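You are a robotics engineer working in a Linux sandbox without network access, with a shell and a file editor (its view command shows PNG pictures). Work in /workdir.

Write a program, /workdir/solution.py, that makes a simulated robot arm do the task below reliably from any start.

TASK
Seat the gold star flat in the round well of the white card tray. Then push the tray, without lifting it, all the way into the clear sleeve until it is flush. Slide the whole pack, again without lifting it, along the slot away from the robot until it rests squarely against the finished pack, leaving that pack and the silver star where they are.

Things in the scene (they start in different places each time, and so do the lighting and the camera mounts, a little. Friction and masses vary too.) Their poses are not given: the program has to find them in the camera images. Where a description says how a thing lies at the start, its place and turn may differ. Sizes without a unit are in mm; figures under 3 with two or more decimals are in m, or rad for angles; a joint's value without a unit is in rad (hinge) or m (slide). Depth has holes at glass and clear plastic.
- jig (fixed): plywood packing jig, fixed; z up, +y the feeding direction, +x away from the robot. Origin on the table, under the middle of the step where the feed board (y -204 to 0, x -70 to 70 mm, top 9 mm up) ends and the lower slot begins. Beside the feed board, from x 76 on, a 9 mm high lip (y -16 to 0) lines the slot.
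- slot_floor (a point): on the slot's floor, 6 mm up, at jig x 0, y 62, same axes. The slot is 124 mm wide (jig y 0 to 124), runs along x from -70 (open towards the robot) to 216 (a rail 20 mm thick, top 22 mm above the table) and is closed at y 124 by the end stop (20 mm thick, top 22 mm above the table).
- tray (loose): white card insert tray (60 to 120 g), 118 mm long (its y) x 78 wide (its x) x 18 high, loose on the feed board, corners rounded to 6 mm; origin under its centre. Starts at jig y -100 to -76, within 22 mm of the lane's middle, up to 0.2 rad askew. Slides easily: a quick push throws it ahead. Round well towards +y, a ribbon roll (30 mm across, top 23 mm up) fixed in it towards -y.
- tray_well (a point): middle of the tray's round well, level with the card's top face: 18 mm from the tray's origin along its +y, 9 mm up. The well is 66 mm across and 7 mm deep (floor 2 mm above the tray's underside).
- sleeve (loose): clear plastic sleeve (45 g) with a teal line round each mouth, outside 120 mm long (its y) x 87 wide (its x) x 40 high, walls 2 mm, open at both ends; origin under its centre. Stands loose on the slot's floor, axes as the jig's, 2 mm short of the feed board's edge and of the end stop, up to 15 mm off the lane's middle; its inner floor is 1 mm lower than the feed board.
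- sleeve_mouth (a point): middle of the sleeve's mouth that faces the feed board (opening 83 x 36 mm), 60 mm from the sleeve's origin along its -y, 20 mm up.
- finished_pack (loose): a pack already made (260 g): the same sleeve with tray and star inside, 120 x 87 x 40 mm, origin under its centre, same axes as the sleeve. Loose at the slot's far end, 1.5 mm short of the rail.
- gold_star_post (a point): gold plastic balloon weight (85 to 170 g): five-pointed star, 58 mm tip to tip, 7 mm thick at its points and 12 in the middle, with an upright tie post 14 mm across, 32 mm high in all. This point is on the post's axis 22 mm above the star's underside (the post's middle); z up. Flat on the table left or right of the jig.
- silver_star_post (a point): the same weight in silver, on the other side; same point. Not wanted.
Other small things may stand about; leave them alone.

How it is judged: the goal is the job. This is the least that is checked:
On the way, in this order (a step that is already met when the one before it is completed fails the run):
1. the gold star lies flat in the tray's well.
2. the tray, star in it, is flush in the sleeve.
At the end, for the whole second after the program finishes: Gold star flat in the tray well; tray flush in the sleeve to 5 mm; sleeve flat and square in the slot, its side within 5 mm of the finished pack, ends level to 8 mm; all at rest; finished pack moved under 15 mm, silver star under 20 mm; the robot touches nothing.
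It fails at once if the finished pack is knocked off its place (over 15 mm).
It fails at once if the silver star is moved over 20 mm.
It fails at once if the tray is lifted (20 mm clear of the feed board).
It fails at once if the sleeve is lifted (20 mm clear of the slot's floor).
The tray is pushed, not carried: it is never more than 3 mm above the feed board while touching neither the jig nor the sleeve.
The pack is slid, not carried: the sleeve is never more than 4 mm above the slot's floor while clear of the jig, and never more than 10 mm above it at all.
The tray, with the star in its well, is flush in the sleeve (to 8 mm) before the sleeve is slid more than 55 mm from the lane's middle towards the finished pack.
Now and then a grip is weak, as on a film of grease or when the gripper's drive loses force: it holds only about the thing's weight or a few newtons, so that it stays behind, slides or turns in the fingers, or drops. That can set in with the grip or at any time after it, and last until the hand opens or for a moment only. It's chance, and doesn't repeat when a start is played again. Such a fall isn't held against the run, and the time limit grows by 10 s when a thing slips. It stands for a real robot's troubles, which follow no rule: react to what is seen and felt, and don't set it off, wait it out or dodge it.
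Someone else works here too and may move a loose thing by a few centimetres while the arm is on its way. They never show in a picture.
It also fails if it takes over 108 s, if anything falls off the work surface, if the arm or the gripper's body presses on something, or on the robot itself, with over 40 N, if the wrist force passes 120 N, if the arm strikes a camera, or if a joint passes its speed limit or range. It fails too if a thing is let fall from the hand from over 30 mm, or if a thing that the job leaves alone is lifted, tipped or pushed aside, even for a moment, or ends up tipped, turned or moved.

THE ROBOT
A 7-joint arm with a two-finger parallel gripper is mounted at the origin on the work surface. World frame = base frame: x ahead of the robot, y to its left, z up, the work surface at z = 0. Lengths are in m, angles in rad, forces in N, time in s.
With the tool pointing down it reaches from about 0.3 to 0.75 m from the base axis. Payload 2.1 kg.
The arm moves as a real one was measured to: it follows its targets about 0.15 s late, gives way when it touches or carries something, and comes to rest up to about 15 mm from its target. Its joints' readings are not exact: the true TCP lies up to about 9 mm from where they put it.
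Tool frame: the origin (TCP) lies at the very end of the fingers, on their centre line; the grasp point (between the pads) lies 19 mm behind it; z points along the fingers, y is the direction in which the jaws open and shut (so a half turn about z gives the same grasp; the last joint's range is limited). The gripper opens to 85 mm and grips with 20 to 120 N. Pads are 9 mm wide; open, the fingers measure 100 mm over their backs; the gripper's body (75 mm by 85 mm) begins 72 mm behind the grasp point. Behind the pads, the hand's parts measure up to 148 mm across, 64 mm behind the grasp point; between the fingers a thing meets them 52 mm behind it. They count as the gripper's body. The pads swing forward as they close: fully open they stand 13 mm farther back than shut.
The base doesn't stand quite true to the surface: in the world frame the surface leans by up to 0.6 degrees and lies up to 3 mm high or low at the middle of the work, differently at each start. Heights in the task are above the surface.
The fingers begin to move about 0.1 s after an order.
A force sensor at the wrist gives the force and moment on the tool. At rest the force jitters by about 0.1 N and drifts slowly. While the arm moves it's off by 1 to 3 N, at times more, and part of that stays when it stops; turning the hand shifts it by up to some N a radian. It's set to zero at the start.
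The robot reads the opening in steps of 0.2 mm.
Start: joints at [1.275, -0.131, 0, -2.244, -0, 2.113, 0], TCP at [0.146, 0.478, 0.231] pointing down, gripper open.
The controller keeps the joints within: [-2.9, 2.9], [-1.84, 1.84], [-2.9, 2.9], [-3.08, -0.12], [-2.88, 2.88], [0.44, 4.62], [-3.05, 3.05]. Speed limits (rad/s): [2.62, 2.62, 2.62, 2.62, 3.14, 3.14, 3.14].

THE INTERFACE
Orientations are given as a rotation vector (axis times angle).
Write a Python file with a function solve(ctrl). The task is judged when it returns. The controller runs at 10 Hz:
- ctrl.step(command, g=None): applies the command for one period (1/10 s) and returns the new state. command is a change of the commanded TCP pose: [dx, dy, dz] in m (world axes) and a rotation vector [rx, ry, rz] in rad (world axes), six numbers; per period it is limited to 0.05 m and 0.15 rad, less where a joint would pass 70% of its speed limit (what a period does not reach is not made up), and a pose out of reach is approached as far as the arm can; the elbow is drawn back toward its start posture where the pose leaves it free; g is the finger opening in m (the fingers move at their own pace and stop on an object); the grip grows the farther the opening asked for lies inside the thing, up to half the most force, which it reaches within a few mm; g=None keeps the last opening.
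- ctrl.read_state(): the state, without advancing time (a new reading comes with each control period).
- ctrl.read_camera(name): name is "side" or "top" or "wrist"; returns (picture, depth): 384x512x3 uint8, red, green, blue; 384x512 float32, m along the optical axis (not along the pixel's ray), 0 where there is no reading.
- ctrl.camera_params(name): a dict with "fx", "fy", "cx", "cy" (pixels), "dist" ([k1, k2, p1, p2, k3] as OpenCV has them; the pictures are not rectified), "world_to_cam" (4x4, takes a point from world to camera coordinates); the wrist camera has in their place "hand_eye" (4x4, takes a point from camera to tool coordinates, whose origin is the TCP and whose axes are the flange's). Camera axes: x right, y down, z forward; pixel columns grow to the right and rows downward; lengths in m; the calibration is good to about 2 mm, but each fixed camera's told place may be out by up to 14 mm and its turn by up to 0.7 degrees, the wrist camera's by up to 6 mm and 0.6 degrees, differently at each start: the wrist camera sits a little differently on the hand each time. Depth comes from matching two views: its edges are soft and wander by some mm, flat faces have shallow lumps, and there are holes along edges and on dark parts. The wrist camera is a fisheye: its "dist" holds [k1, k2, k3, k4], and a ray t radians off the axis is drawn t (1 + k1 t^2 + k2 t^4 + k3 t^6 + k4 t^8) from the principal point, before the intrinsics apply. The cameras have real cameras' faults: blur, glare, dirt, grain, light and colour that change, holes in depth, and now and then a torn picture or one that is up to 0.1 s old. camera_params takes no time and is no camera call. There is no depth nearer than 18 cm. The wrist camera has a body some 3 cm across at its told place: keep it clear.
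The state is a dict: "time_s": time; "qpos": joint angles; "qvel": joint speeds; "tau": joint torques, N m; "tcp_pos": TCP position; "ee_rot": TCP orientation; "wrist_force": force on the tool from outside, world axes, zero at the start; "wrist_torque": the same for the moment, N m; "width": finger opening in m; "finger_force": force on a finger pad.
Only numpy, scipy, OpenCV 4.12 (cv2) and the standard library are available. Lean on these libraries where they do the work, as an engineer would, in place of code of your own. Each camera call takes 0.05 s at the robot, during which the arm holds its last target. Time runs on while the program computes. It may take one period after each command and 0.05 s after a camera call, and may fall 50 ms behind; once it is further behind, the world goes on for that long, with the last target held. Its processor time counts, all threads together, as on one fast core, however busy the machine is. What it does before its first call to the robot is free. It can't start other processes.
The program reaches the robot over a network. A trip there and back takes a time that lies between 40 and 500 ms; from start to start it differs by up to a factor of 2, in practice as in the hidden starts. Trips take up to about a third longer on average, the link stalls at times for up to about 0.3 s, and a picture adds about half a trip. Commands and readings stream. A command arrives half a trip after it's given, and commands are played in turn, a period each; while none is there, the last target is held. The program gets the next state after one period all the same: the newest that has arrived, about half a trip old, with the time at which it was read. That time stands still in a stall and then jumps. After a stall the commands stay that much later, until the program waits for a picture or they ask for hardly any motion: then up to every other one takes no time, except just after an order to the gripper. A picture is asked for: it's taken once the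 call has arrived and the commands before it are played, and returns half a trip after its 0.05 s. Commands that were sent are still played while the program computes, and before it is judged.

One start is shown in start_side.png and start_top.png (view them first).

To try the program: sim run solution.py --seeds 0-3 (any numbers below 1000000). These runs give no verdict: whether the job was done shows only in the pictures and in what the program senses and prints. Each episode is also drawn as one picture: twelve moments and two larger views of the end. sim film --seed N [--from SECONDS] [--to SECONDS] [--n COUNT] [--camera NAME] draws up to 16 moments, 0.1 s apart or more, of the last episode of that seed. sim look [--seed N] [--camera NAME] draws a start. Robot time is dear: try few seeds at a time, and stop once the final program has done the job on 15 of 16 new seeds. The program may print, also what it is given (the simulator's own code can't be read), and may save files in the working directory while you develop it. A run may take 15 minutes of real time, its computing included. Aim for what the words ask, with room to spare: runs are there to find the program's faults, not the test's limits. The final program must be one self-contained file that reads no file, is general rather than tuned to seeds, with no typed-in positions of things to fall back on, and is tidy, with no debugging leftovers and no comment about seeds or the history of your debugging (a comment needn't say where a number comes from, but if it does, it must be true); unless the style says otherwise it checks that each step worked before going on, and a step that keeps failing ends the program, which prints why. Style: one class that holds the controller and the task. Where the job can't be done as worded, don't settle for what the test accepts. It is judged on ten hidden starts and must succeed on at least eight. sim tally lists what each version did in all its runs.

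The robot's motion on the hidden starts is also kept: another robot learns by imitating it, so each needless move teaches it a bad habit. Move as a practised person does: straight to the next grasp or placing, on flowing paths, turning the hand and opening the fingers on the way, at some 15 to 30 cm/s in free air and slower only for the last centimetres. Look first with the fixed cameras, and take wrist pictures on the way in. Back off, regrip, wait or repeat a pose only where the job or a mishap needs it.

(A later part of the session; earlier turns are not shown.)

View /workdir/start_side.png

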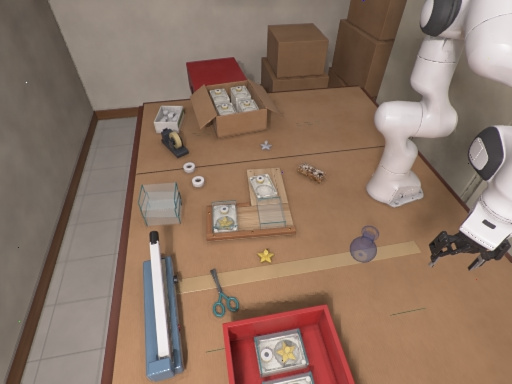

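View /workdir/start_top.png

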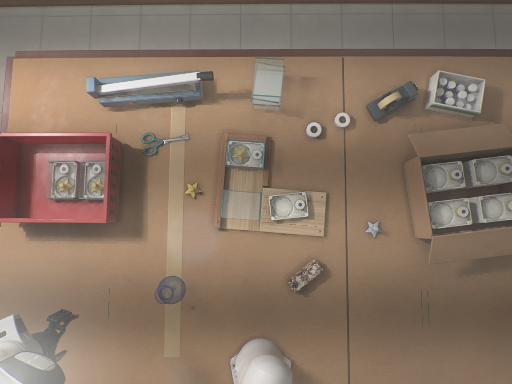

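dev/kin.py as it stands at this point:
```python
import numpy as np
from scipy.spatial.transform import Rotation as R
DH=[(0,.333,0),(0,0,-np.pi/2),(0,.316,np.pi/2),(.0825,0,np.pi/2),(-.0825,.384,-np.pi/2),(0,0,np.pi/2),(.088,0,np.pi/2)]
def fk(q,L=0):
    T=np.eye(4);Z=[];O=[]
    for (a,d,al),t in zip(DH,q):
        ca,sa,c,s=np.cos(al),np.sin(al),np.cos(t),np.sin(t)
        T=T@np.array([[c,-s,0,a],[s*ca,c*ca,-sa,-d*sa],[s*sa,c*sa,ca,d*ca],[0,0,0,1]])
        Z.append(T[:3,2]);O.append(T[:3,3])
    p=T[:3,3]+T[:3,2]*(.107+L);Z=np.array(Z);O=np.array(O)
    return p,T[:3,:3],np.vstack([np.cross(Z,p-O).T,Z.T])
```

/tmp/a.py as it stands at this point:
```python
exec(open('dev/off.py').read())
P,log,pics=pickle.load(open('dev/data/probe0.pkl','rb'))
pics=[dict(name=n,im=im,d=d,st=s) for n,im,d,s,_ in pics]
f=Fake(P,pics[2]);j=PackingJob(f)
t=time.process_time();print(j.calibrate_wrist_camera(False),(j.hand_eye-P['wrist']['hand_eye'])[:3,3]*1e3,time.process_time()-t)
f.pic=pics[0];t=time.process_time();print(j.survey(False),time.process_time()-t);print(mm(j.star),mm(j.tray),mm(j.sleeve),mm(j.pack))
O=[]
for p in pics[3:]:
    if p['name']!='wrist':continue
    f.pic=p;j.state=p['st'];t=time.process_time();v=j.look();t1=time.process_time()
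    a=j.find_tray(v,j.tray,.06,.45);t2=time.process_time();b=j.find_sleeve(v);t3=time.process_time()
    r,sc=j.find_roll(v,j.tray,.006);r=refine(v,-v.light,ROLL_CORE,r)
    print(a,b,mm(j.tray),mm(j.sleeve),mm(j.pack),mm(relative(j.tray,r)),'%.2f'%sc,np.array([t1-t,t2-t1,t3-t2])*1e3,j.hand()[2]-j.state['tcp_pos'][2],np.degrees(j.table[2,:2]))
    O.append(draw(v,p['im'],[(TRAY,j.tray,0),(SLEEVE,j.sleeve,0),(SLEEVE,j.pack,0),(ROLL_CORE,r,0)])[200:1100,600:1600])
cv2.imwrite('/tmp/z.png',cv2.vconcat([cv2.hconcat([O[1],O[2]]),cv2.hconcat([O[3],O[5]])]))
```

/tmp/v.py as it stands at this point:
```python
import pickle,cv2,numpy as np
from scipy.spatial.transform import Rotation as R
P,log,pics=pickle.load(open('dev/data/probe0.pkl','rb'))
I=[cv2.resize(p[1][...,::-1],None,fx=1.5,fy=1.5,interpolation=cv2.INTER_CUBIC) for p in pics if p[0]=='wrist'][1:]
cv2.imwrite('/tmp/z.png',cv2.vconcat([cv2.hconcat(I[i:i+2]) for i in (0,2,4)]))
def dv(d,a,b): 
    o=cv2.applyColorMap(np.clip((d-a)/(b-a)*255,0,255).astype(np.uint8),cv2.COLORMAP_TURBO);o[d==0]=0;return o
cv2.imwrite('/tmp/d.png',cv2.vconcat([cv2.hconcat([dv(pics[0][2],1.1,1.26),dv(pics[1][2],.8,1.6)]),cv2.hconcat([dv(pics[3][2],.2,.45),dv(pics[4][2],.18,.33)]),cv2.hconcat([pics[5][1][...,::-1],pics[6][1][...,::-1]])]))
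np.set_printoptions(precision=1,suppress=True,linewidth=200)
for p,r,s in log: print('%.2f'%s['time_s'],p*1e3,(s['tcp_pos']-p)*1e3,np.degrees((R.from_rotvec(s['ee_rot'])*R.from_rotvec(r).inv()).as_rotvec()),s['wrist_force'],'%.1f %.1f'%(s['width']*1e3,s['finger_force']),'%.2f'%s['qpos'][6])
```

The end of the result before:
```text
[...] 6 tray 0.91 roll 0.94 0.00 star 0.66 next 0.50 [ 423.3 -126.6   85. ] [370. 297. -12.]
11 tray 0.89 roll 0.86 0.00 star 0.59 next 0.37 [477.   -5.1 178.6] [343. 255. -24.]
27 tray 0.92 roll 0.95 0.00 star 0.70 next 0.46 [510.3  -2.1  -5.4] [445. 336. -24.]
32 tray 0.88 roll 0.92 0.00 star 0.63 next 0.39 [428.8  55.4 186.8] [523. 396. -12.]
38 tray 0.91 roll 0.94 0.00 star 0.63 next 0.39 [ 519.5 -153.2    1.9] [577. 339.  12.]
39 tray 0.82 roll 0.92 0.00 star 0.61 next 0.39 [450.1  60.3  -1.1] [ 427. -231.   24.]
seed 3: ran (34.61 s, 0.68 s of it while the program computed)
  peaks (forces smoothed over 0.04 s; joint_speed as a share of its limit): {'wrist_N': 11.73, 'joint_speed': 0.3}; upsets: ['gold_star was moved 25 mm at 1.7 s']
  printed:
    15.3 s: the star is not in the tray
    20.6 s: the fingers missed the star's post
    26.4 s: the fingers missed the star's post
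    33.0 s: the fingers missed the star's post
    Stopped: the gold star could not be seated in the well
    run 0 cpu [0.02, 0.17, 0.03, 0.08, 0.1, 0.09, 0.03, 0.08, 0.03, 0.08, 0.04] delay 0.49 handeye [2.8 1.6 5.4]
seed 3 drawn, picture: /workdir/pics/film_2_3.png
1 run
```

```bash
cd /workdir; cat > dev/show.py <<'E'
exec(open('/workdir/dev/off.py').read())
D=pickle.load(open(f'/workdir/dev/data/run{sys.argv[1]}.pkl','rb'))
a,b=(float(sys.argv[2]),float(sys.argv[3])) if len(sys.argv)>2 else (0,0)
ev={e[1]:e[0] for e in D['ev']};pk={p['k'] for p in D['pics']}
for k,l in enumerate(D['log']):
    s=l['st']
    if not a<=s['time_s']<=b: continue
    if k in pk: print('-- picture')
    if k in ev: print('--',ev[k])
    h=moved(np.linalg.inv(l['table']),s['tcp_pos'])
    print('%.2f'%s['time_s'],l['target'][:3]*1e3,'%.0f'%np.degrees(l['target'][3]),'h',h*1e3,'e',l['err']*1e3,'trim',l['trim']*1e3,'F',s['wrist_force'],'w%.1f f%.0f'%(s['width']*1e3,s['finger_force']))
O=[]
for i,p in enumerate(D['pics']):
    if p['name']!='wrist' or i==0: continue
    f=Fake(D['P'],p);j=PackingJob(f);j.hand_eye=p['hand_eye'];v=j.look()
    k=D['pics'][i+1]['know'] if i+1<len(D['pics']) else D['know']
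    print(i,'%.1f'%p['st']['time_s'],'hand',j.hand()[:3]*1e3,'%.1f'%np.degrees(j.hand()[3]),'star',mm(k['star']),'%.1f'%(k['star_z']*1e3),'tray',mm(k['tray']),'sleeve',mm(k['sleeve']),'pack',mm(k['pack']),'tilt',np.degrees(j.table[2,:2]))
    v.clear[:]=1
    o=draw(v,p['im'],[(TRAY,k['tray'],0),(SLEEVE,k['sleeve'],0),(SLEEVE,k['pack'],0),(STAR,k['star'],k['star_z'])],k=3)[150:830,480:1120].copy()
    cv2.putText(o,'%d %.1fs'%(i,p['st']['time_s']),(5,20),0,.7,(0,255,0),2);O.append(o)
O=O[:9]
while len(O)%3:O.append(O[0]*0)
cv2.imwrite('/tmp/z.png',cv2.vconcat([cv2.hconcat(O[i:i+3]) for i in range(0,len(O),3)]))
E
python3 dev/show.py 0 3.2 15.5
```

View /tmp/z.png

```text
-- picture
3.26 [393.2 417.   84.8] 29 h [398.8 415.2  86.1] e [2.3 7.9 0.7] trim [0.1 0.1 0.8] F [ 0.2 -0.5 -0.3] w46.0 f0
3.38 [391.7 419.7  80.8] 29 h [398.9 415.1  86.1] e [-5.2  1.2 -0.5] trim [-1.7  0.5  0.6] F [ 0.1 -0.5 -0.4] w46.0 f0
3.48 [388.8 425.1  72.9] 29 h [398.8 415.2  86.1] e [-5.3  1.3 -0.5] trim [-3.   0.8  0.5] F [ 0.1 -0.4 -0.4] w46.0 f0
3.58 [384.9 432.2  62.4] 29 h [398.8 415.2  86.1] e [-5.2  1.2 -0.5] trim [-3.7  1.   0.5] F [-0.1 -0.4 -0.3] w46.0 f0
3.68 [381.4 438.6  52.2] 29 h [397.3 415.8  85.5] e [-5.2  1.1 -0.5] trim [-4.2  1.1  0.4] F [ 0.8 -0.6  0.4] w46.0 f0
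3.78 [379.1 442.7  44.5] 29 h [391.5 417.9  82.4] e [-3.7  0.6  0.1] trim [-4.   0.9  0.6] F [ 0.7 -0.9  0.2] w46.0 f0
3.87 [378.1 444.5  39.2] 29 h [385.2 422.7  79. ] e [ 0.8  0.8 -0. ] trim [-2.7  1.   0.6] F [-0.3 -0.1 -0.6] w46.0 f0
3.97 [378.  444.8  35.3] 29 h [379.7 430.3  74. ] e [ 5.1 -0.3 -2. ] trim [-2.7  1.   0.6] F [-0.1 -0.1  0.7] w46.0 f0
4.05 [378.  444.8  31.8] 29 h [375.7 435.7  67.2] e [ 8.  -3.  -4.1] trim [-2.7  1.   0.6] F [-0.4 -0.5  0.5] w46.0 f0
4.19 [378.  444.8  28.3] 29 h [370.7 443.2  52.2] e [ 9.4 -3.5 -4.6] trim [-2.7  1.   0.6] F [-0.   0.2 -0.8] w46.0 f0
4.28 [378.  444.8  24.8] 29 h [370.  446.6  43.9] e [ 9.6 -2.5 -3.5] trim [ 0.2  0.1 -0.6] F [-0.2  0.  -0.7] w46.0 f0
4.38 [378.  444.8  24.8] 29 h [370.7 447.9  38.1] e [ 8.6 -2.8 -2.3] trim [ 2.  -0.6 -1. ] F [ 0.  -0.3 -0.3] w46.0 f0
4.47 [378.  444.8  24.8] 29 h [370.6 447.3  33.8] e [ 7.3 -3.3 -0.7] trim [ 3.  -1.2 -0.7] F [-0.2 -0.2 -0. ] w46.0 f0
4.58 [378.  444.8  24.8] 29 h [370.  445.3  29.2] e [ 7.4 -2.5  0.3] trim [ 3.6 -1.3 -0.1] F [-0.3  0.1 -0.1] w46.0 f0
4.68 [378.  444.8  24.8] 29 h [372.2 444.2  25.6] e [ 8.  -0.5  0.4] trim [ 4.2 -0.7  0.3] F [-0.6 -0.3 -0.8] w46.0 f0
4.78 [378.  444.8  24.8] 29 h [376.9 444.   24.6] e [5.7 0.6 0.4] trim [ 4.5 -0.1  0.3] F [-0.2 -0.3 -0.4] w46.0 f0
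4.88 [378.  444.8  21.5] 29 h [380.3 442.7  24.5] e [1.1 0.8 0.3] trim [ 3.7  0.1 -0. ] F [ 0.1  0.2 -0.3] w46.0 f0
4.99 [378.  444.8  18.7] 29 h [381.8 441.5  24.5] e [-2.4  2.1  0.3] trim [ 2.4  0.5 -0.2] F [-0.3 -0.4 -0.6] w46.0 f0
5.09 [378.  444.8  16.9] 29 h [381.4 441.1  24. ] e [-3.8  3.3  0.3] trim [ 1.4  1.  -0.2] F [ 0.1 -0.4 -0.1] w46.0 f0
5.17 [378.  444.8  16.2] 29 h [380.3 440.7  22.7] e [-3.5  3.7  0.7] trim [1.  1.6 0.2] F [ 0.1 -0.4 -0.6] w46.0 f0
5.28 [378.  444.8  16. ] 29 h [378.7 441.2  21.3] e [-2.4  4.1  0.4] trim [1.3 2.5 0.3] F [ 0.  -0.5 -0.9] w46.0 f0
-- grip
5.38 [378.  444.8  16. ] 29 h [375.8 443.1  19.5] e [-0.8  3.6  0.2] trim [1.8 2.9 0.3] F [ 0.4 -0.4  0.3] w46.0 f0
5.46 [378.  444.8  16. ] 29 h [372.1 443.8  16. ] e [2.1 1.7 0.1] trim [1.8 2.9 0.3] F [-0.  -0.1 -0.1] w46.0 f0
5.57 [378.  444.8  16. ] 29 h [369.9 445.3  12.1] e [5.8 1.  1.1] trim [1.8 2.9 0.3] F [-0.  -0.2 -0.9] w46.0 f0
5.67 [378.  444.8  16. ] 29 h [370.5 447.   12.3] e [ 7.9 -0.5  4.3] trim [1.8 2.9 0.3] F [-0.2 -0.4 -0.2] w46.0 f0
5.77 [378.  444.8  16. ] 29 h [371.8 448.6  13.6] e [ 7.3 -2.2  3.9] trim [1.8 2.9 0.3] F [ 0.3 -0.1  0.3] w38.9 f0
5.86 [378.  444.8  16. ] 29 h [372.1 448.2  13.5] e [ 6.1 -3.8  2.6] trim [1.8 2.9 0.3] F [ 0.9 -3.1  3.5] w25.2 f2
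5.97 [378.  444.8  16. ] 29 h [373.5 449.4  14.8] e [ 5.8 -3.4  2.6] trim [1.8 2.9 0.3] F [ 0.8  0.6 -0.5] w10.4 f68
-- place_star
6.02 [378.  444.8  17.2] 29 h [373.2 449.5  14.7] e [ 4.4 -4.6  1.3] trim [1.8 2.9 0.3] F [ 0.1 -0.   2. ] w10.4 f67
6.17 [378.  444.8  22.3] 29 h [373.2 449.5  14.7] e [ 4.7 -4.7  1.4] trim [3.5 1.3 0.7] F [0.2 0.1 2.3] w10.4 f67
6.26 [378.  444.8  32.3] 29 h [373.2 449.5  14.7] e [ 4.7 -4.7  1.4] trim [4.6 0.2 1.1] F [ 0.2 -0.   2.8] w10.4 f67
6.39 [378.  444.8  46. ] 29 h [373.2 449.5  14.7] e [ 4.7 -4.7  1.4] trim [ 5.2 -0.5  1.3] F [-0.1 -0.3  3.4] w10.4 f67
6.48 [378.2 442.9  59.9] 29 h [373.8 450.   15.1] e [ 4.7 -4.7  1.4] trim [ 5.7 -1.   1.4] F [-0.3 -0.5 -2.4] w10.4 f67
6.57 [379.2 435.1  70.4] 26 h [376.  449.9  16.1] e [ 4.2 -5.2  0.9] trim [ 5.8 -1.4  1.3] F [-0.6  1.3 -1.4] w10.4 f67
6.62 [381.4 418.8  76.1] 22 h [378.7 447.2  16.7] e [ 1.9 -5.1  1. ] trim [ 5.1 -1.7  1.3] F [-0.2  0.6 -2.2] w10.4 f67
6.77 [384.4 395.7  77.8] 16 h [386.2 441.   24.7] e [-0.8 -2.4  0.5] trim [ 3.7 -0.9  1.1] F [ 1.  -0.3 -3.1] w10.4 f67
6.87 [387.8 369.9  78. ] 9 h [387.5 441.2  38.6] e [-8.2  3.8  0.4] trim [ 3.7 -0.9  1.1] F [ 0.1 -0.1 -3.2] w10.4 f67
6.97 [391.2 343.8  78. ] 2 h [387.7 440.7  56.9] e [-9.6  3.6  0.3] trim [ 3.7 -0.9  1.1] F [ 0.   1.1 -1.3] w10.4 f67
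7.07 [394.6 317.6  78. ] -4 h [391.1 435.8  69.6] e [-9.6  2.6 -0. ] trim [ 3.7 -0.9  1.1] F [-0.3  1.5 -0.5] w10.4 f67
7.19 [398.1 291.5  78. ] -11 h [399.7 414.   78. ] e [-11.9  -0.8   0.5] trim [ 3.7 -0.9  1.1] F [ 0.3  0.7 -1.1] w10.4 f67
7.29 [401.5 265.4  78. ] -18 h [403.4 385.9  77.5] e [-17.4  -2.1  -1.9] trim [ 3.7 -0.9  1.1] F [-0.2 -0.3 -2. ] w10.4 f67
7.32 [404.9 239.3  78. ] -25 h [404.1 378.6  77. ] e [-17.3  -3.1  -0.1] trim [ 3.7 -0.9  1.1] F [-0.2 -0.4 -1.7] w10.4 f67
7.47 [408.3 213.1  78. ] -32 h [408.3 336.4  74.4] e [-17.   -3.6   0.5] trim [ 3.7 -0.9  1.1] F [ 0.5 -0.1 -1.8] w10.4 f67
7.57 [411.8 187.   78. ] -39 h [410.8 309.8  74.2] e [-15.8  -3.1   3.1] trim [ 3.7 -0.9  1.1] F [ 0.3 -0.6 -2.4] w10.4 f67
7.68 [415.2 160.9  78. ] -46 h [413.7 279.1  74.9] e [-14.9  -2.7   3.3] trim [ 3.7 -0.9  1.1] F [-0.8 -0.8 -2.1] w10.4 f67
7.77 [418.6 134.7  78. ] -53 h [415.7 257.1  75.2] e [-14.   -0.7   2.8] trim [ 3.7 -0.9  1.1] F [-0.2 -0.9 -1.8] w10.4 f67
7.84 [422.  108.6  78. ] -59 h [417.4 237.4  75.3] e [-12.9  -2.2   2.5] trim [ 3.7 -0.9  1.1] F [-0.9 -1.7 -1.7] w10.4 f67
7.94 [425.5  82.5  78. ] -66 h [419.8 211.3  75.2] e [-12.3  -0.8   2.4] trim [ 3.7 -0.9  1.1] F [-0.5 -0.  -1.5] w10.4 f67
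8.06 [428.9  56.3  78. ] -73 h [422.7 181.2  75.1] e [-11.2  -0.8   2.5] trim [ 3.7 -0.9  1.1] F [ 0.1 -0.7 -2. ] w10.4 f67
8.16 [432.3  30.2  78. ] -80 h [425.2 155.5  75. ] e [-10.   -2.1   2.7] trim [ 3.7 -0.9  1.1] F [-0.5 -0.8 -2. ] w10.4 f67
8.26 [435.8   4.1  78. ] -87 h [427.9 129.8  75.1] e [-9.1 -2.5  2.7] trim [ 3.7 -0.9  1.1] F [-1.3  0.3 -1.8] w10.4 f67
8.36 [439.  -20.6  78. ] -93 h [430.9 103.7  75.3] e [-8.7 -0.3  2.7] trim [ 3.7 -0.9  1.1] F [ 0.4 -0.5 -1.8] w10.4 f67
8.48 [441.6 -40.4  78. ] -99 h [435.3  69.7  75.6] e [-8.2 -0.4  2.5] trim [ 3.7 -0.9  1.1] F [ 0.2 -0.6 -1.7] w10.4 f67
8.57 [443.1 -52.2  78. ] -102 h [437.9  47.2  75.8] e [-8.2 -0.3  2.2] trim [ 3.7 -0.9  1.1] F [ 0.7 -0.2 -2.2] w10.4 f67
8.68 [443.7 -56.7  78. ] -103 h [440.6  18.6  76. ] e [-7.7 -1.3  2. ] trim [ 3.7 -0.9  1.1] F [ 0.1 -0.4 -1.2] w10.4 f67
8.76 [443.8 -57.4  78. ] -103 h [441.7  -3.1  76.3] e [-6.6 -1.5  1.8] trim [ 3.7 -0.9  1.1] F [-0.1 -0.4 -2.3] w10.4 f67
8.85 [443.8 -57.4  78. ] -103 h [442.4 -25.7  77.2] e [-5.  -0.2  1.6] trim [ 3.7 -0.9  1.1] F [-0.6 -0.9 -2.4] w10.4 f67
8.92 [443.8 -57.4  78. ] -103 h [443.3 -40.   78.5] e [-2.7 -0.8  0.7] trim [ 3.7 -0.9  1.1] F [-0.  -2.1 -2.2] w10.4 f67
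-- picture
9.70 [444.1 -56.8  78.2] -103 h [446.1 -60.9  82.2] e [-1.7 -0.4 -0.6] trim [ 3.7 -0.9  1.1] F [-0.5 -0.5 -1.9] w10.4 f67
9.80 [444.6 -54.6  73.9] -103 h [446.2 -60.8  82.2] e [-2.1  3.5 -3. ] trim [2.9 0.3 0.1] F [-0.3 -0.4 -1.9] w10.4 f67
9.87 [445.5 -50.7  66.3] -103 h [446.2 -60.7  82.2] e [-2.1  3.4 -3. ] trim [ 2.5  1.1 -0.6] F [-0.4 -0.3 -2. ] w10.4 f67
9.98 [446.3 -47.   58. ] -104 h [446.2 -60.6  82.2] e [-2.1  3.3 -3. ] trim [ 2.1  1.5 -1. ] F [-0.3 -0.4 -1.9] w10.4 f67
10.09 [446.8 -45.   51.6] -104 h [445.3 -58.2  80.9] e [-2.1  3.2 -3. ] trim [ 1.9  1.8 -1.3] F [-0.1 -1.5 -1.4] w10.4 f67
10.20 [446.9 -44.5  47.5] -104 h [442.3 -50.8  75.3] e [-1.2  0.8 -1.6] trim [ 2.1  1.1 -1. ] F [-0.3 -0.1 -1.4] w10.4 f67
10.29 [446.9 -44.5  44. ] -104 h [439.5 -46.1  68.4] e [ 2.4 -3.7 -1.3] trim [ 3.2 -0.5 -1.1] F [-0.3 -0.7 -1.3] w10.4 f67
10.37 [446.9 -44.5  40.5] -104 h [438.8 -43.4  62.3] e [ 5.9 -5.  -1.2] trim [ 5.1 -1.7 -1.3] F [-1.1 -0.  -2. ] w10.4 f67
10.48 [446.9 -44.5  40.5] -104 h [438.8 -40.1  52.1] e [ 7.3 -4.7 -1.7] trim [ 6.6 -2.3 -1.8] F [-0.7 -0.4 -2.1] w10.4 f67
10.60 [446.9 -44.5  40.5] -104 h [438.9 -38.1  43.4] e [ 8.  -4.9 -0.3] trim [ 7.8 -2.6 -1.7] F [-0.7  0.1 -2.7] w10.4 f67
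10.70 [446.9 -44.5  40.5] -104 h [442.5 -40.   40.6] e [ 8.  -6.4  1.1] trim [ 8.9 -4.  -1.1] F [-0.7  0.3 -3. ] w10.4 f67
10.78 [446.9 -44.5  40.5] -104 h [448.4 -44.6  41.5] e [ 4.3 -4.5  0.7] trim [ 9.  -4.7 -0.9] F [-0.3 -0.  -1.8] w10.4 f67
10.87 [446.9 -44.5  40.5] -104 h [451.6 -49.1  41.5] e [-1.6  0.2  0. ] trim [ 6.9 -3.5 -1. ] F [ 0.  -1.  -1.7] w10.4 f67
10.98 [446.9 -44.5  40.5] -104 h [452.  -51.8  39.4] e [-4.8  4.7 -0.4] trim [ 4.4 -1.1 -1.3] F [ 0.2 -0.9 -1.8] w10.4 f67
11.08 [446.9 -44.5  40.5] -104 h [450.1 -51.4  36.5] e [-5.1  7.3  1. ] trim [ 3.5  1.  -1.1] F [-0.1  0.1 -2.3] w10.4 f67
11.18 [446.9 -44.5  40.5] -104 h [448.9 -51.6  34.8] e [-3.3  6.9  3.9] trim [4.  2.  0.1] F [-0.3 -0.  -2.4] w10.4 f67
11.26 [446.9 -44.5  40.5] -104 h [449.5 -51.7  35. ] e [-2.2  7.2  5.6] trim [5.  2.4 1.7] F [-0.5 -1.  -2.4] w10.4 f67
11.36 [446.9 -44.5  40.5] -104 h [452.1 -48.6  35.9] e [-2.7  7.2  5.4] trim [5.2 2.6 2.6] F [-0.1 -0.7 -1.5] w10.4 f67
11.48 [446.9 -44.5  40.5] -104 h [453.  -41.7  35.9] e [-5.3  4.2  4.5] trim [3.7 2.2 2.9] F [-0.9 -0.1 -2.5] w10.4 f67
11.59 [446.9 -44.5  40.5] -104 h [453.3 -37.4  35.8] e [-6.2 -2.8  4.5] trim [1.7 0.3 3. ] F [-0.4 -0.1 -2. ] w10.4 f67
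11.68 [446.9 -44.5  40.5] -104 h [453.6 -36.4  36.1] e [-6.5 -7.   4.6] trim [ 0.1 -1.8  3.3] F [-0.7 -0.3 -2.6] w10.4 f67
11.79 [446.9 -44.5  40.5] -104 h [455.3 -37.2  38.1] e [-6.8 -8.1  4.3] trim [-0.8 -3.3  3.9] F [-0.5 -0.4 -2.1] w10.4 f67
11.85 [446.9 -44.5  40.5] -104 h [456.  -38.   39.2] e [-8.5 -7.3  2.3] trim [-1.7 -3.8  4. ] F [ 0.1 -0.1 -1.9] w10.4 f67
11.94 [446.9 -44.5  37. ] -104 h [454.4 -40.4  39. ] e [-9.1 -6.5  1.2] trim [-2.7 -3.9  4. ] F [ 0.1  0.6 -2. ] w10.4 f67
12.03 [446.9 -44.5  33.5] -104 h [452.4 -44.5  38.5] e [-7.6 -4.1  1.3] trim [-3.3 -3.4  4.1] F [-0.4 -0.4 -2.4] w10.4 f67
12.20 [446.9 -44.5  30.1] -104 h [450.2 -51.4  39.4] e [-5.6  0.1  1.8] trim [-3.7 -2.3  4.4] F [-0.3 -0.7 -1.9] w10.4 f67
12.28 [446.9 -44.5  27.4] -104 h [448.8 -52.   39.6] e [-3.3  7.   1. ] trim [-3.6  0.2  4.4] F [-0.4 -0.5 -2.1] w10.4 f67
12.40 [446.9 -44.5  25.8] -104 h [445.6 -51.2  38.1] e [-2.   7.5  0.8] trim [-3.4  1.5  4.5] F [ 0.5 -0.5 -0.8] w10.4 f67
12.50 [446.9 -44.5  25.1] -104 h [438.6 -49.6  34.2] e [1.3 6.8 0.2] trim [-2.6  2.   4.4] F [-0.  -0.8 -2. ] w10.4 f67
12.59 [446.9 -44.5  25. ] -104 h [436.4 -47.4  31.8] e [8.3 5.1 0.4] trim [0.1 1.9 4.4] F [-0.8 -2.4  2.1] w10.4 f68
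12.70 [446.9 -44.5  25. ] -104 h [437.  -45.9  31.5] e [10.5  2.9  0.1] trim [2.5 1.2 4.4] F [-1.1 -3.3  2.9] w10.4 f68
12.80 [446.9 -44.5  25. ] -104 h [437.7 -44.   31.4] e [ 9.9  1.4 -0.3] trim [2.5 1.2 4.4] F [-1.6 -3.6  4.3] w10.4 f68
12.86 [446.9 -44.5  25. ] -104 h [438.5 -43.   31.5] e [ 9.2 -0.5 -0.8] trim [2.5 1.2 4.4] F [-2.4 -2.3  2.1] w10.4 f68
12.97 [446.9 -44.5  25. ] -104 h [440.6 -40.6  31.5] e [ 8.3 -1.4 -1.2] trim [2.5 1.2 4.4] F [-0.1 -1.4  0.5] w10.4 f67
-- take_tray
13.07 [446.6 -45.7  25. ] -104 h [440.9 -40.   30.1] e [ 6.3 -3.9 -1.8] trim [2.5 1.2 4.4] F [-0.4 -0.4 -1.7] w10.4 f67
13.17 [445.4 -50.5  25. ] -104 h [441.4 -40.5  28.1] e [ 6.  -4.5 -3.1] trim [ 2.5 -0.6  3.3] F [-0.3 -0.4 -0.4] w16.4 f0
13.27 [443.  -60.2  25. ] -104 h [442.  -40.8  26.7] e [ 5.5 -4.  -3. ] trim [ 4.4 -1.3  2.6] F [-0.5 -0.6 -0.7] w31.2 f0
13.36 [439.7 -73.4  25. ] -104 h [442.5 -40.8  26.3] e [ 4.9 -3.7 -1.6] trim [ 5.5 -1.7  2.7] F [-0.3 -0.4 -0.4] w44.6 f0
13.47 [436.5 -86.2  24.6] -104 h [442.6 -41.3  26.4] e [ 4.4 -3.7 -1.2] trim [ 6.  -2.   2.9] F [-0.   0.2 -0.4] w46.0 f0
13.59 [434.3 -95.2  23.7] -104 h [442.  -46.9  26.2] e [ 4.3 -3.2 -1.3] trim [ 6.3 -2.   3. ] F [-0.2 -0.1 -1.4] w46.0 f0
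13.70 [434.3 -95.2  23.7] -104 h [443.  -56.8  26.6] e [ 4.1 -0.8 -1.2] trim [ 6.4 -1.4  2.9] F [-0.7  0.  -0.7] w46.0 f0
13.77 [433.2 -99.6  22.7] -104 h [444.6 -64.6  27.6] e [ 0.7 -0.6 -1.6] trim [ 6.4 -1.4  2.9] F [-0.6 -0.4  0.5] w46.0 f0
13.85 [ 432.9 -100.6   21.9] -104 h [444.5 -75.7  28.3] e [-2.5  0.4 -2.6] trim [ 6.4 -1.4  2.9] F [-0.4 -0.2 -0.5] w46.0 f0
13.96 [ 432.9 -100.6   21.7] -104 h [441.9 -89.8  28.3] e [-5.1  1.  -3.5] trim [ 6.4 -1.4  2.9] F [-1.3  0.1 -0. ] w46.0 f0
-- grip
14.09 [ 432.9 -100.6   21.7] -104 h [ 439.7 -100.1   28.3] e [-5.8  1.8 -4. ] trim [ 4.2 -1.   1.5] F [-1.5 -0.7 -0.4] w46.0 f0
14.18 [ 432.9 -100.6   21.7] -104 h [ 438.5 -100.3   27.6] e [-5.8  3.1 -5.1] trim [ 4.2 -1.   1.5] F [0.2 0.3 0.4] w46.0 f0
14.28 [ 432.9 -100.6   21.7] -104 h [ 434.6 -101.3   24.4] e [-4.8  2.4 -4.5] trim [ 4.2 -1.   1.5] F [-0.5  0.  -0.7] w46.0 f0
14.40 [ 432.9 -100.6   21.7] -104 h [ 431.7 -103.7   20.9] e [-1.4  1.5 -1.8] trim [ 4.2 -1.   1.5] F [-0.1  1.   1.5] w46.0 f1
14.46 [ 432.9 -100.6   21.7] -104 h [ 433.4 -104.1   21.3] e [1.3 3.1 1. ] trim [ 4.2 -1.   1.5] F [ 1.5 -0.6  1.8] w41.3 f1
14.56 [ 432.9 -100.6   21.7] -104 h [ 435.1 -104.5   22.5] e [-0.5  3.5  0.4] trim [ 4.2 -1.   1.5] F [-4.3 -0.3  7.4] w26.7 f38
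-- picture
15.48 [ 433.8 -100.8   21.3] -104 h [ 436.2 -105.2   23.3] e [-2.1  3.9 -0.8] trim [ 4.2 -1.   1.5] F [-1.1 -1.2  3.9] w18.3 f19
2 3.2 hand [398.7 415.4  86.1] 28.0 star [378.  444.8  10.5] 0.0 tray [439.7 -75.  -13.2] sleeve [424. 102.   0.] pack [604. 108.   0.] tilt [1.5 0.3]
3 9.5 hand [446.1 -59.9  82.1] -103.7 star [445.1 -63.6  23.4] 66.1 tray [441.5 -65.6 -13.8] sleeve [424. 102.   0.] pack [604. 108.   0.] tilt [ 0.8 -0.2]
4 15.3 hand [ 436.2 -105.2   23.3] -104.6 star [445.1 -63.6  23.4] 66.1 tray [449.1 -55.8 -14.3] sleeve [423.6 111.8   1.3] pack [608.9 115.5   1.9] tilt [ 0.9 -0.2]
5 17.4 hand [430.8 -97.6 115.2] -103.2 star [441.  -40.8  18.9] 73.2 tray [449.1 -55.8 -14.3] sleeve [423.6 111.8   1.3] pack [608.9 115.5   1.9] tilt [ 0.9 -0.4]
6 18.9 hand [442.  -39.2 152.6] -103.8 star [452.9  16.9  18.3] 110.2 tray [449.1 -55.8 -14.3] sleeve [423.6 111.8   1.3] pack [608.9 115.5   1.9] tilt [ 0.8 -0.2]
7 21.6 hand [460.8  14.7 130.4] -103.8 star [556.1  34.1  20.6] 20.7 tray [449.1 -55.8 -14.3] sleeve [423.6 111.8   1.3] pack [608.9 115.5   1.9] tilt [ 1.  -0.1]
8 23.2 hand [566.6  39.   92. ] -103.3 star [557.   39.5  14.7] 31.3 tray [449.1 -55.8 -14.3] sleeve [423.6 111.8   1.3] pack [608.9 115.5   1.9] tilt [ 1.1 -0.1]
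9 28.3 hand [560.9  33.5 127.6] -105.0 star [560.7  36.6  27.1] 22.7 tray [449.1 -55.8 -14.3] sleeve [423.6 111.8   1.3] pack [608.9 115.5   1.9] tilt [ 0.9 -0.1]
10 29.6 hand [557.1  41.   90.5] -104.2 star [567.   39.5  29.4] 22.7 tray [449.1 -55.8 -14.3] sleeve [423.6 111.8   1.3] pack [608.9 115.5   1.9] tilt [ 1.4 -0.1]
```

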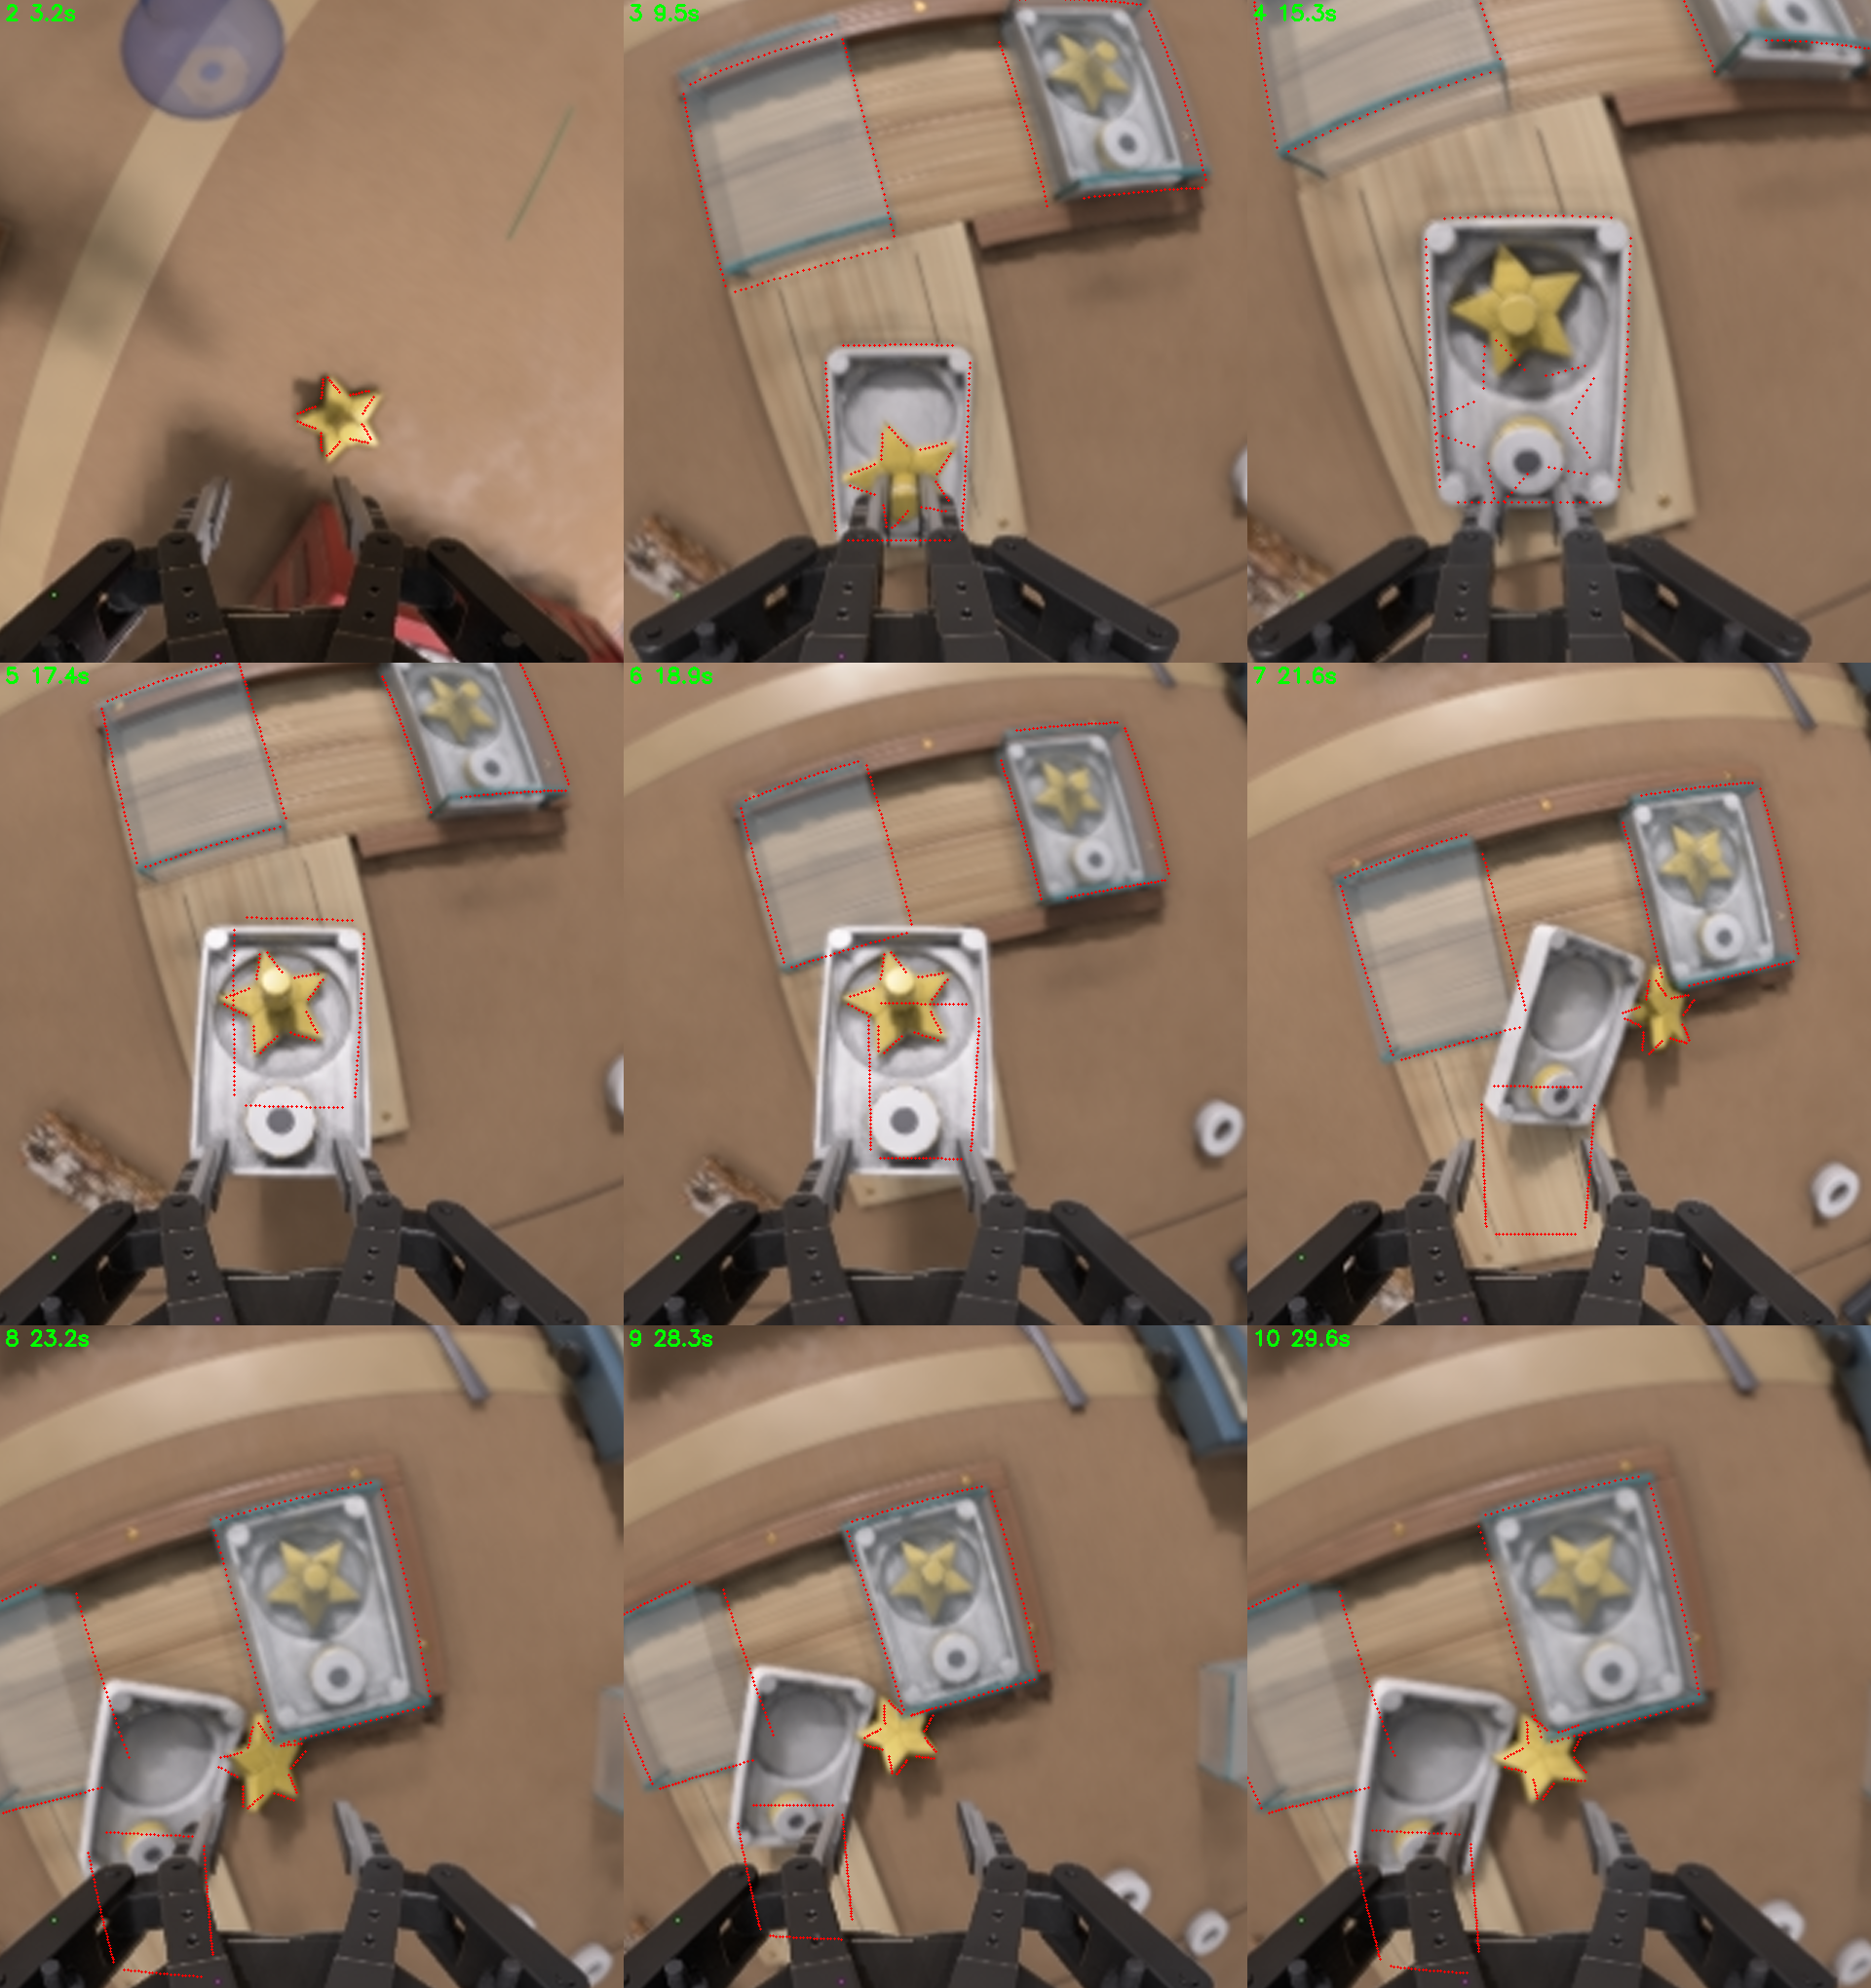

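```bash
cd /workdir; cat > dev/ident.py <<'E'
import sys;sys.path.insert(0,'/workdir/dev')
from kin import *
import pickle
from scipy.spatial.transform import Slerp
from scipy.optimize import least_squares,minimize_scalar
np.set_printoptions(precision=2,suppress=True,linewidth=220)
L=.19143
def load(name,tmax=1e9):
    D=pickle.load(open(f'/workdir/dev/data/{name}.pkl','rb'))
    if name.startswith('probe'):
        S=[s for _,_,s in D[1]];C=np.array([p for p,_,_ in D[1]]);RC=np.array([r for _,r,_ in D[1]])
        ts=np.array([s['time_s'] for s in S]);seg=np.r_[0,np.cumsum(np.diff(ts)>.4)]
    else:
        lg=[l for l in D['log'] if l['st']['time_s']<tmax]
        S=[l['st'] for l in lg];C=np.array([l['sent'][0] for l in lg]);RC=np.array([l['sent'][1] for l in lg]);seg=np.array([l['npic'] for l in lg])
    d=dict(ts=np.array([s['time_s'] for s in S]),Q=np.array([s['qpos'] for s in S]),V=np.array([s['qvel'] for s in S]),TAU=np.array([s['tau'] for s in S]),F=np.array([s['wrist_force'] for s in S]),C=C,RC=R.from_rotvec(RC),seg=np.unique(seg,return_inverse=True)[1])
    T=np.zeros(len(S))
    for k in np.unique(seg):
        m=seg==k;i=np.arange(m.sum());T[m]=np.median(d['ts'][m]-.1*i)+.1*i
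    d['T']=T;K=[fk(q,L) for q in d['Q']];d['J']=np.array([k[2] for k in K]);d['X']=np.array([k[0] for k in K]);d['RM']=R.from_matrix([k[1] for k in K])
    return d
def grav(q):
    Tm=np.eye(4);Z=[];Rs=[]
    for (a,d,al),t in zip(DH,q):
        ca,sa,c,s=np.cos(al),np.sin(al),np.cos(t),np.sin(t)
        Tm=Tm@np.array([[c,-s,0,a],[s*ca,c*ca,-sa,-d*sa],[s*sa,c*sa,ca,d*ca],[0,0,0,1]]);Z.append(Tm[:3,2]);Rs.append(Tm[:3,:3])
    Y=np.zeros((7,21))
    for l in range(7):
        for j in range(l+1): Y[j,3*l:3*l+3]=np.cross(Z[j],Rs[l].T)[:,2]
    return Y
def err(d,dl):
    T=d['T'];tt=np.clip(d['ts']-dl,T[0],T[-1]);c=np.stack([np.interp(tt,T,d['C'][:,i]) for i in range(3)],1)
    return np.c_[c-d['X'],(Slerp(T,d['RC'])(tt)*d['RM'].inv()).as_rotvec()]
E
cat > /tmp/a.py <<'E'
exec(open('dev/ident.py').read())
Ds=[load('probe0'),load('run0',12.4)]
for d in Ds: d['Y']=np.array([grav(q) for q in d['Q']]);d['Ji']=np.linalg.pinv(d['J']);d['nul']=np.array([np.linalg.svd(j)[2][-1] for j in d['J']])
def build(dls,K0):
    A=[];b=[];i=0;ids=[]
    for d in Ds:
        n=d['seg'].max()+1;e=err(d,dls[i:i+n][d['seg']]);J=d['J'];V=d['V'];Vx=np.einsum('nij,nj->ni',J,V);dq=np.einsum('nij,nj->ni',d['Ji'],e)
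        for k in range(len(e)):
            if d['F'][k,2]<-1.5 and d is Ds[1] and d['ts'][k]>6: ext=J[k,2]*1.7
            else: ext=0
            a=np.c_[np.diag(dq[k]),-np.diag(V[k]),J[k,:3].T@e[k,:3],J[k,3:].T@e[k,3:],-J[k,:3].T@Vx[k,:3],-J[k,3:].T@Vx[k,3:],d['Y'][k],np.eye(7)]
            u=K0*d['nul'][k];u/=np.linalg.norm(u);Pn=(np.eye(7)-np.outer(u,u))/(1+10*np.linalg.norm(Vx[k,:3]))
            A.append(Pn@a);b.append(Pn@d['TAU'][k]);ids.append(i+d['seg'][k])
        i+=n
    return np.array(A),np.array(b),np.array(ids)
N=sum(d['seg'].max()+1 for d in Ds);dls=np.full(N,.3);K0=np.array([40,30,50,25,35,25,10.])
for it in range(5):
    A,b,ids=build(dls,K0);x=np.linalg.lstsq(A.reshape(-1,A.shape[-1]),b.ravel(),rcond=1e-6)[0]
    print(np.std(A@x-b,axis=0),'K',x[:7],'D',x[7:14],x[14:18],dls)
    G=np.arange(.15,.55,.02);c=[]
    for g in G:
        A,b,ids=build(np.full(N,g),K0);c.append(np.bincount(ids,((A@x-b)**2).sum(1)))
    dls=G[np.argmin(c,0)]
E
python3 /tmp/a.py
```

```text
[0.33 0.39 0.27 0.36 0.24 0.3  0.2 ] K [13.21 50.49 82.25 27.6  15.22 16.86  7.18] D [ 8.89  7.9  20.38  7.76 -4.06  0.36  1.59] [119.07  -2.42  -4.02  -0.82] [0.3 0.3 0.3 0.3 0.3 0.3 0.3 0.3 0.3 0.3 0.3 0.3 0.3 0.3]
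[0.33 0.33 0.26 0.31 0.22 0.26 0.19] K [ 6.15 56.39 81.21 31.93 19.92 21.13  8.41] D [10.53  7.76 18.62  9.13 -2.47  1.64  1.82] [192.51  -3.06   0.51  -0.97] [0.15 0.15 0.29 0.29 0.15 0.15 0.27 0.33 0.35 0.33 0.15 0.31 0.35 0.39]
[0.34 0.32 0.27 0.28 0.22 0.26 0.19] K [ 9.17 57.09 74.35 33.03 20.   21.87  8.55] D [10.28  7.38 16.6   9.   -2.47  1.95  1.75] [215.29  -3.32   1.67  -1.01] [0.15 0.15 0.31 0.29 0.15 0.15 0.27 0.35 0.37 0.35 0.15 0.31 0.37 0.39]
[0.33 0.32 0.26 0.28 0.22 0.26 0.19] K [20.65 56.37 85.95 33.73 20.23 21.95  9.06] D [10.7   7.14 16.92  8.91 -2.36  1.98  1.8 ] [226.27  -3.41   2.28  -0.99] [0.15 0.15 0.33 0.31 0.15 0.15 0.29 0.35 0.39 0.35 0.15 0.31 0.37 0.39]
[0.33 0.31 0.26 0.28 0.22 0.26 0.19] K [25.57 56.14 86.74 33.67 20.19 21.93  9.01] D [11.35  6.81 17.09  9.03 -2.41  1.86  1.8 ] [230.    -3.34   1.57  -0.98] [0.15 0.15 0.33 0.31 0.15 0.15 0.29 0.35 0.39 0.35 0.15 0.33 0.37 0.39]
```

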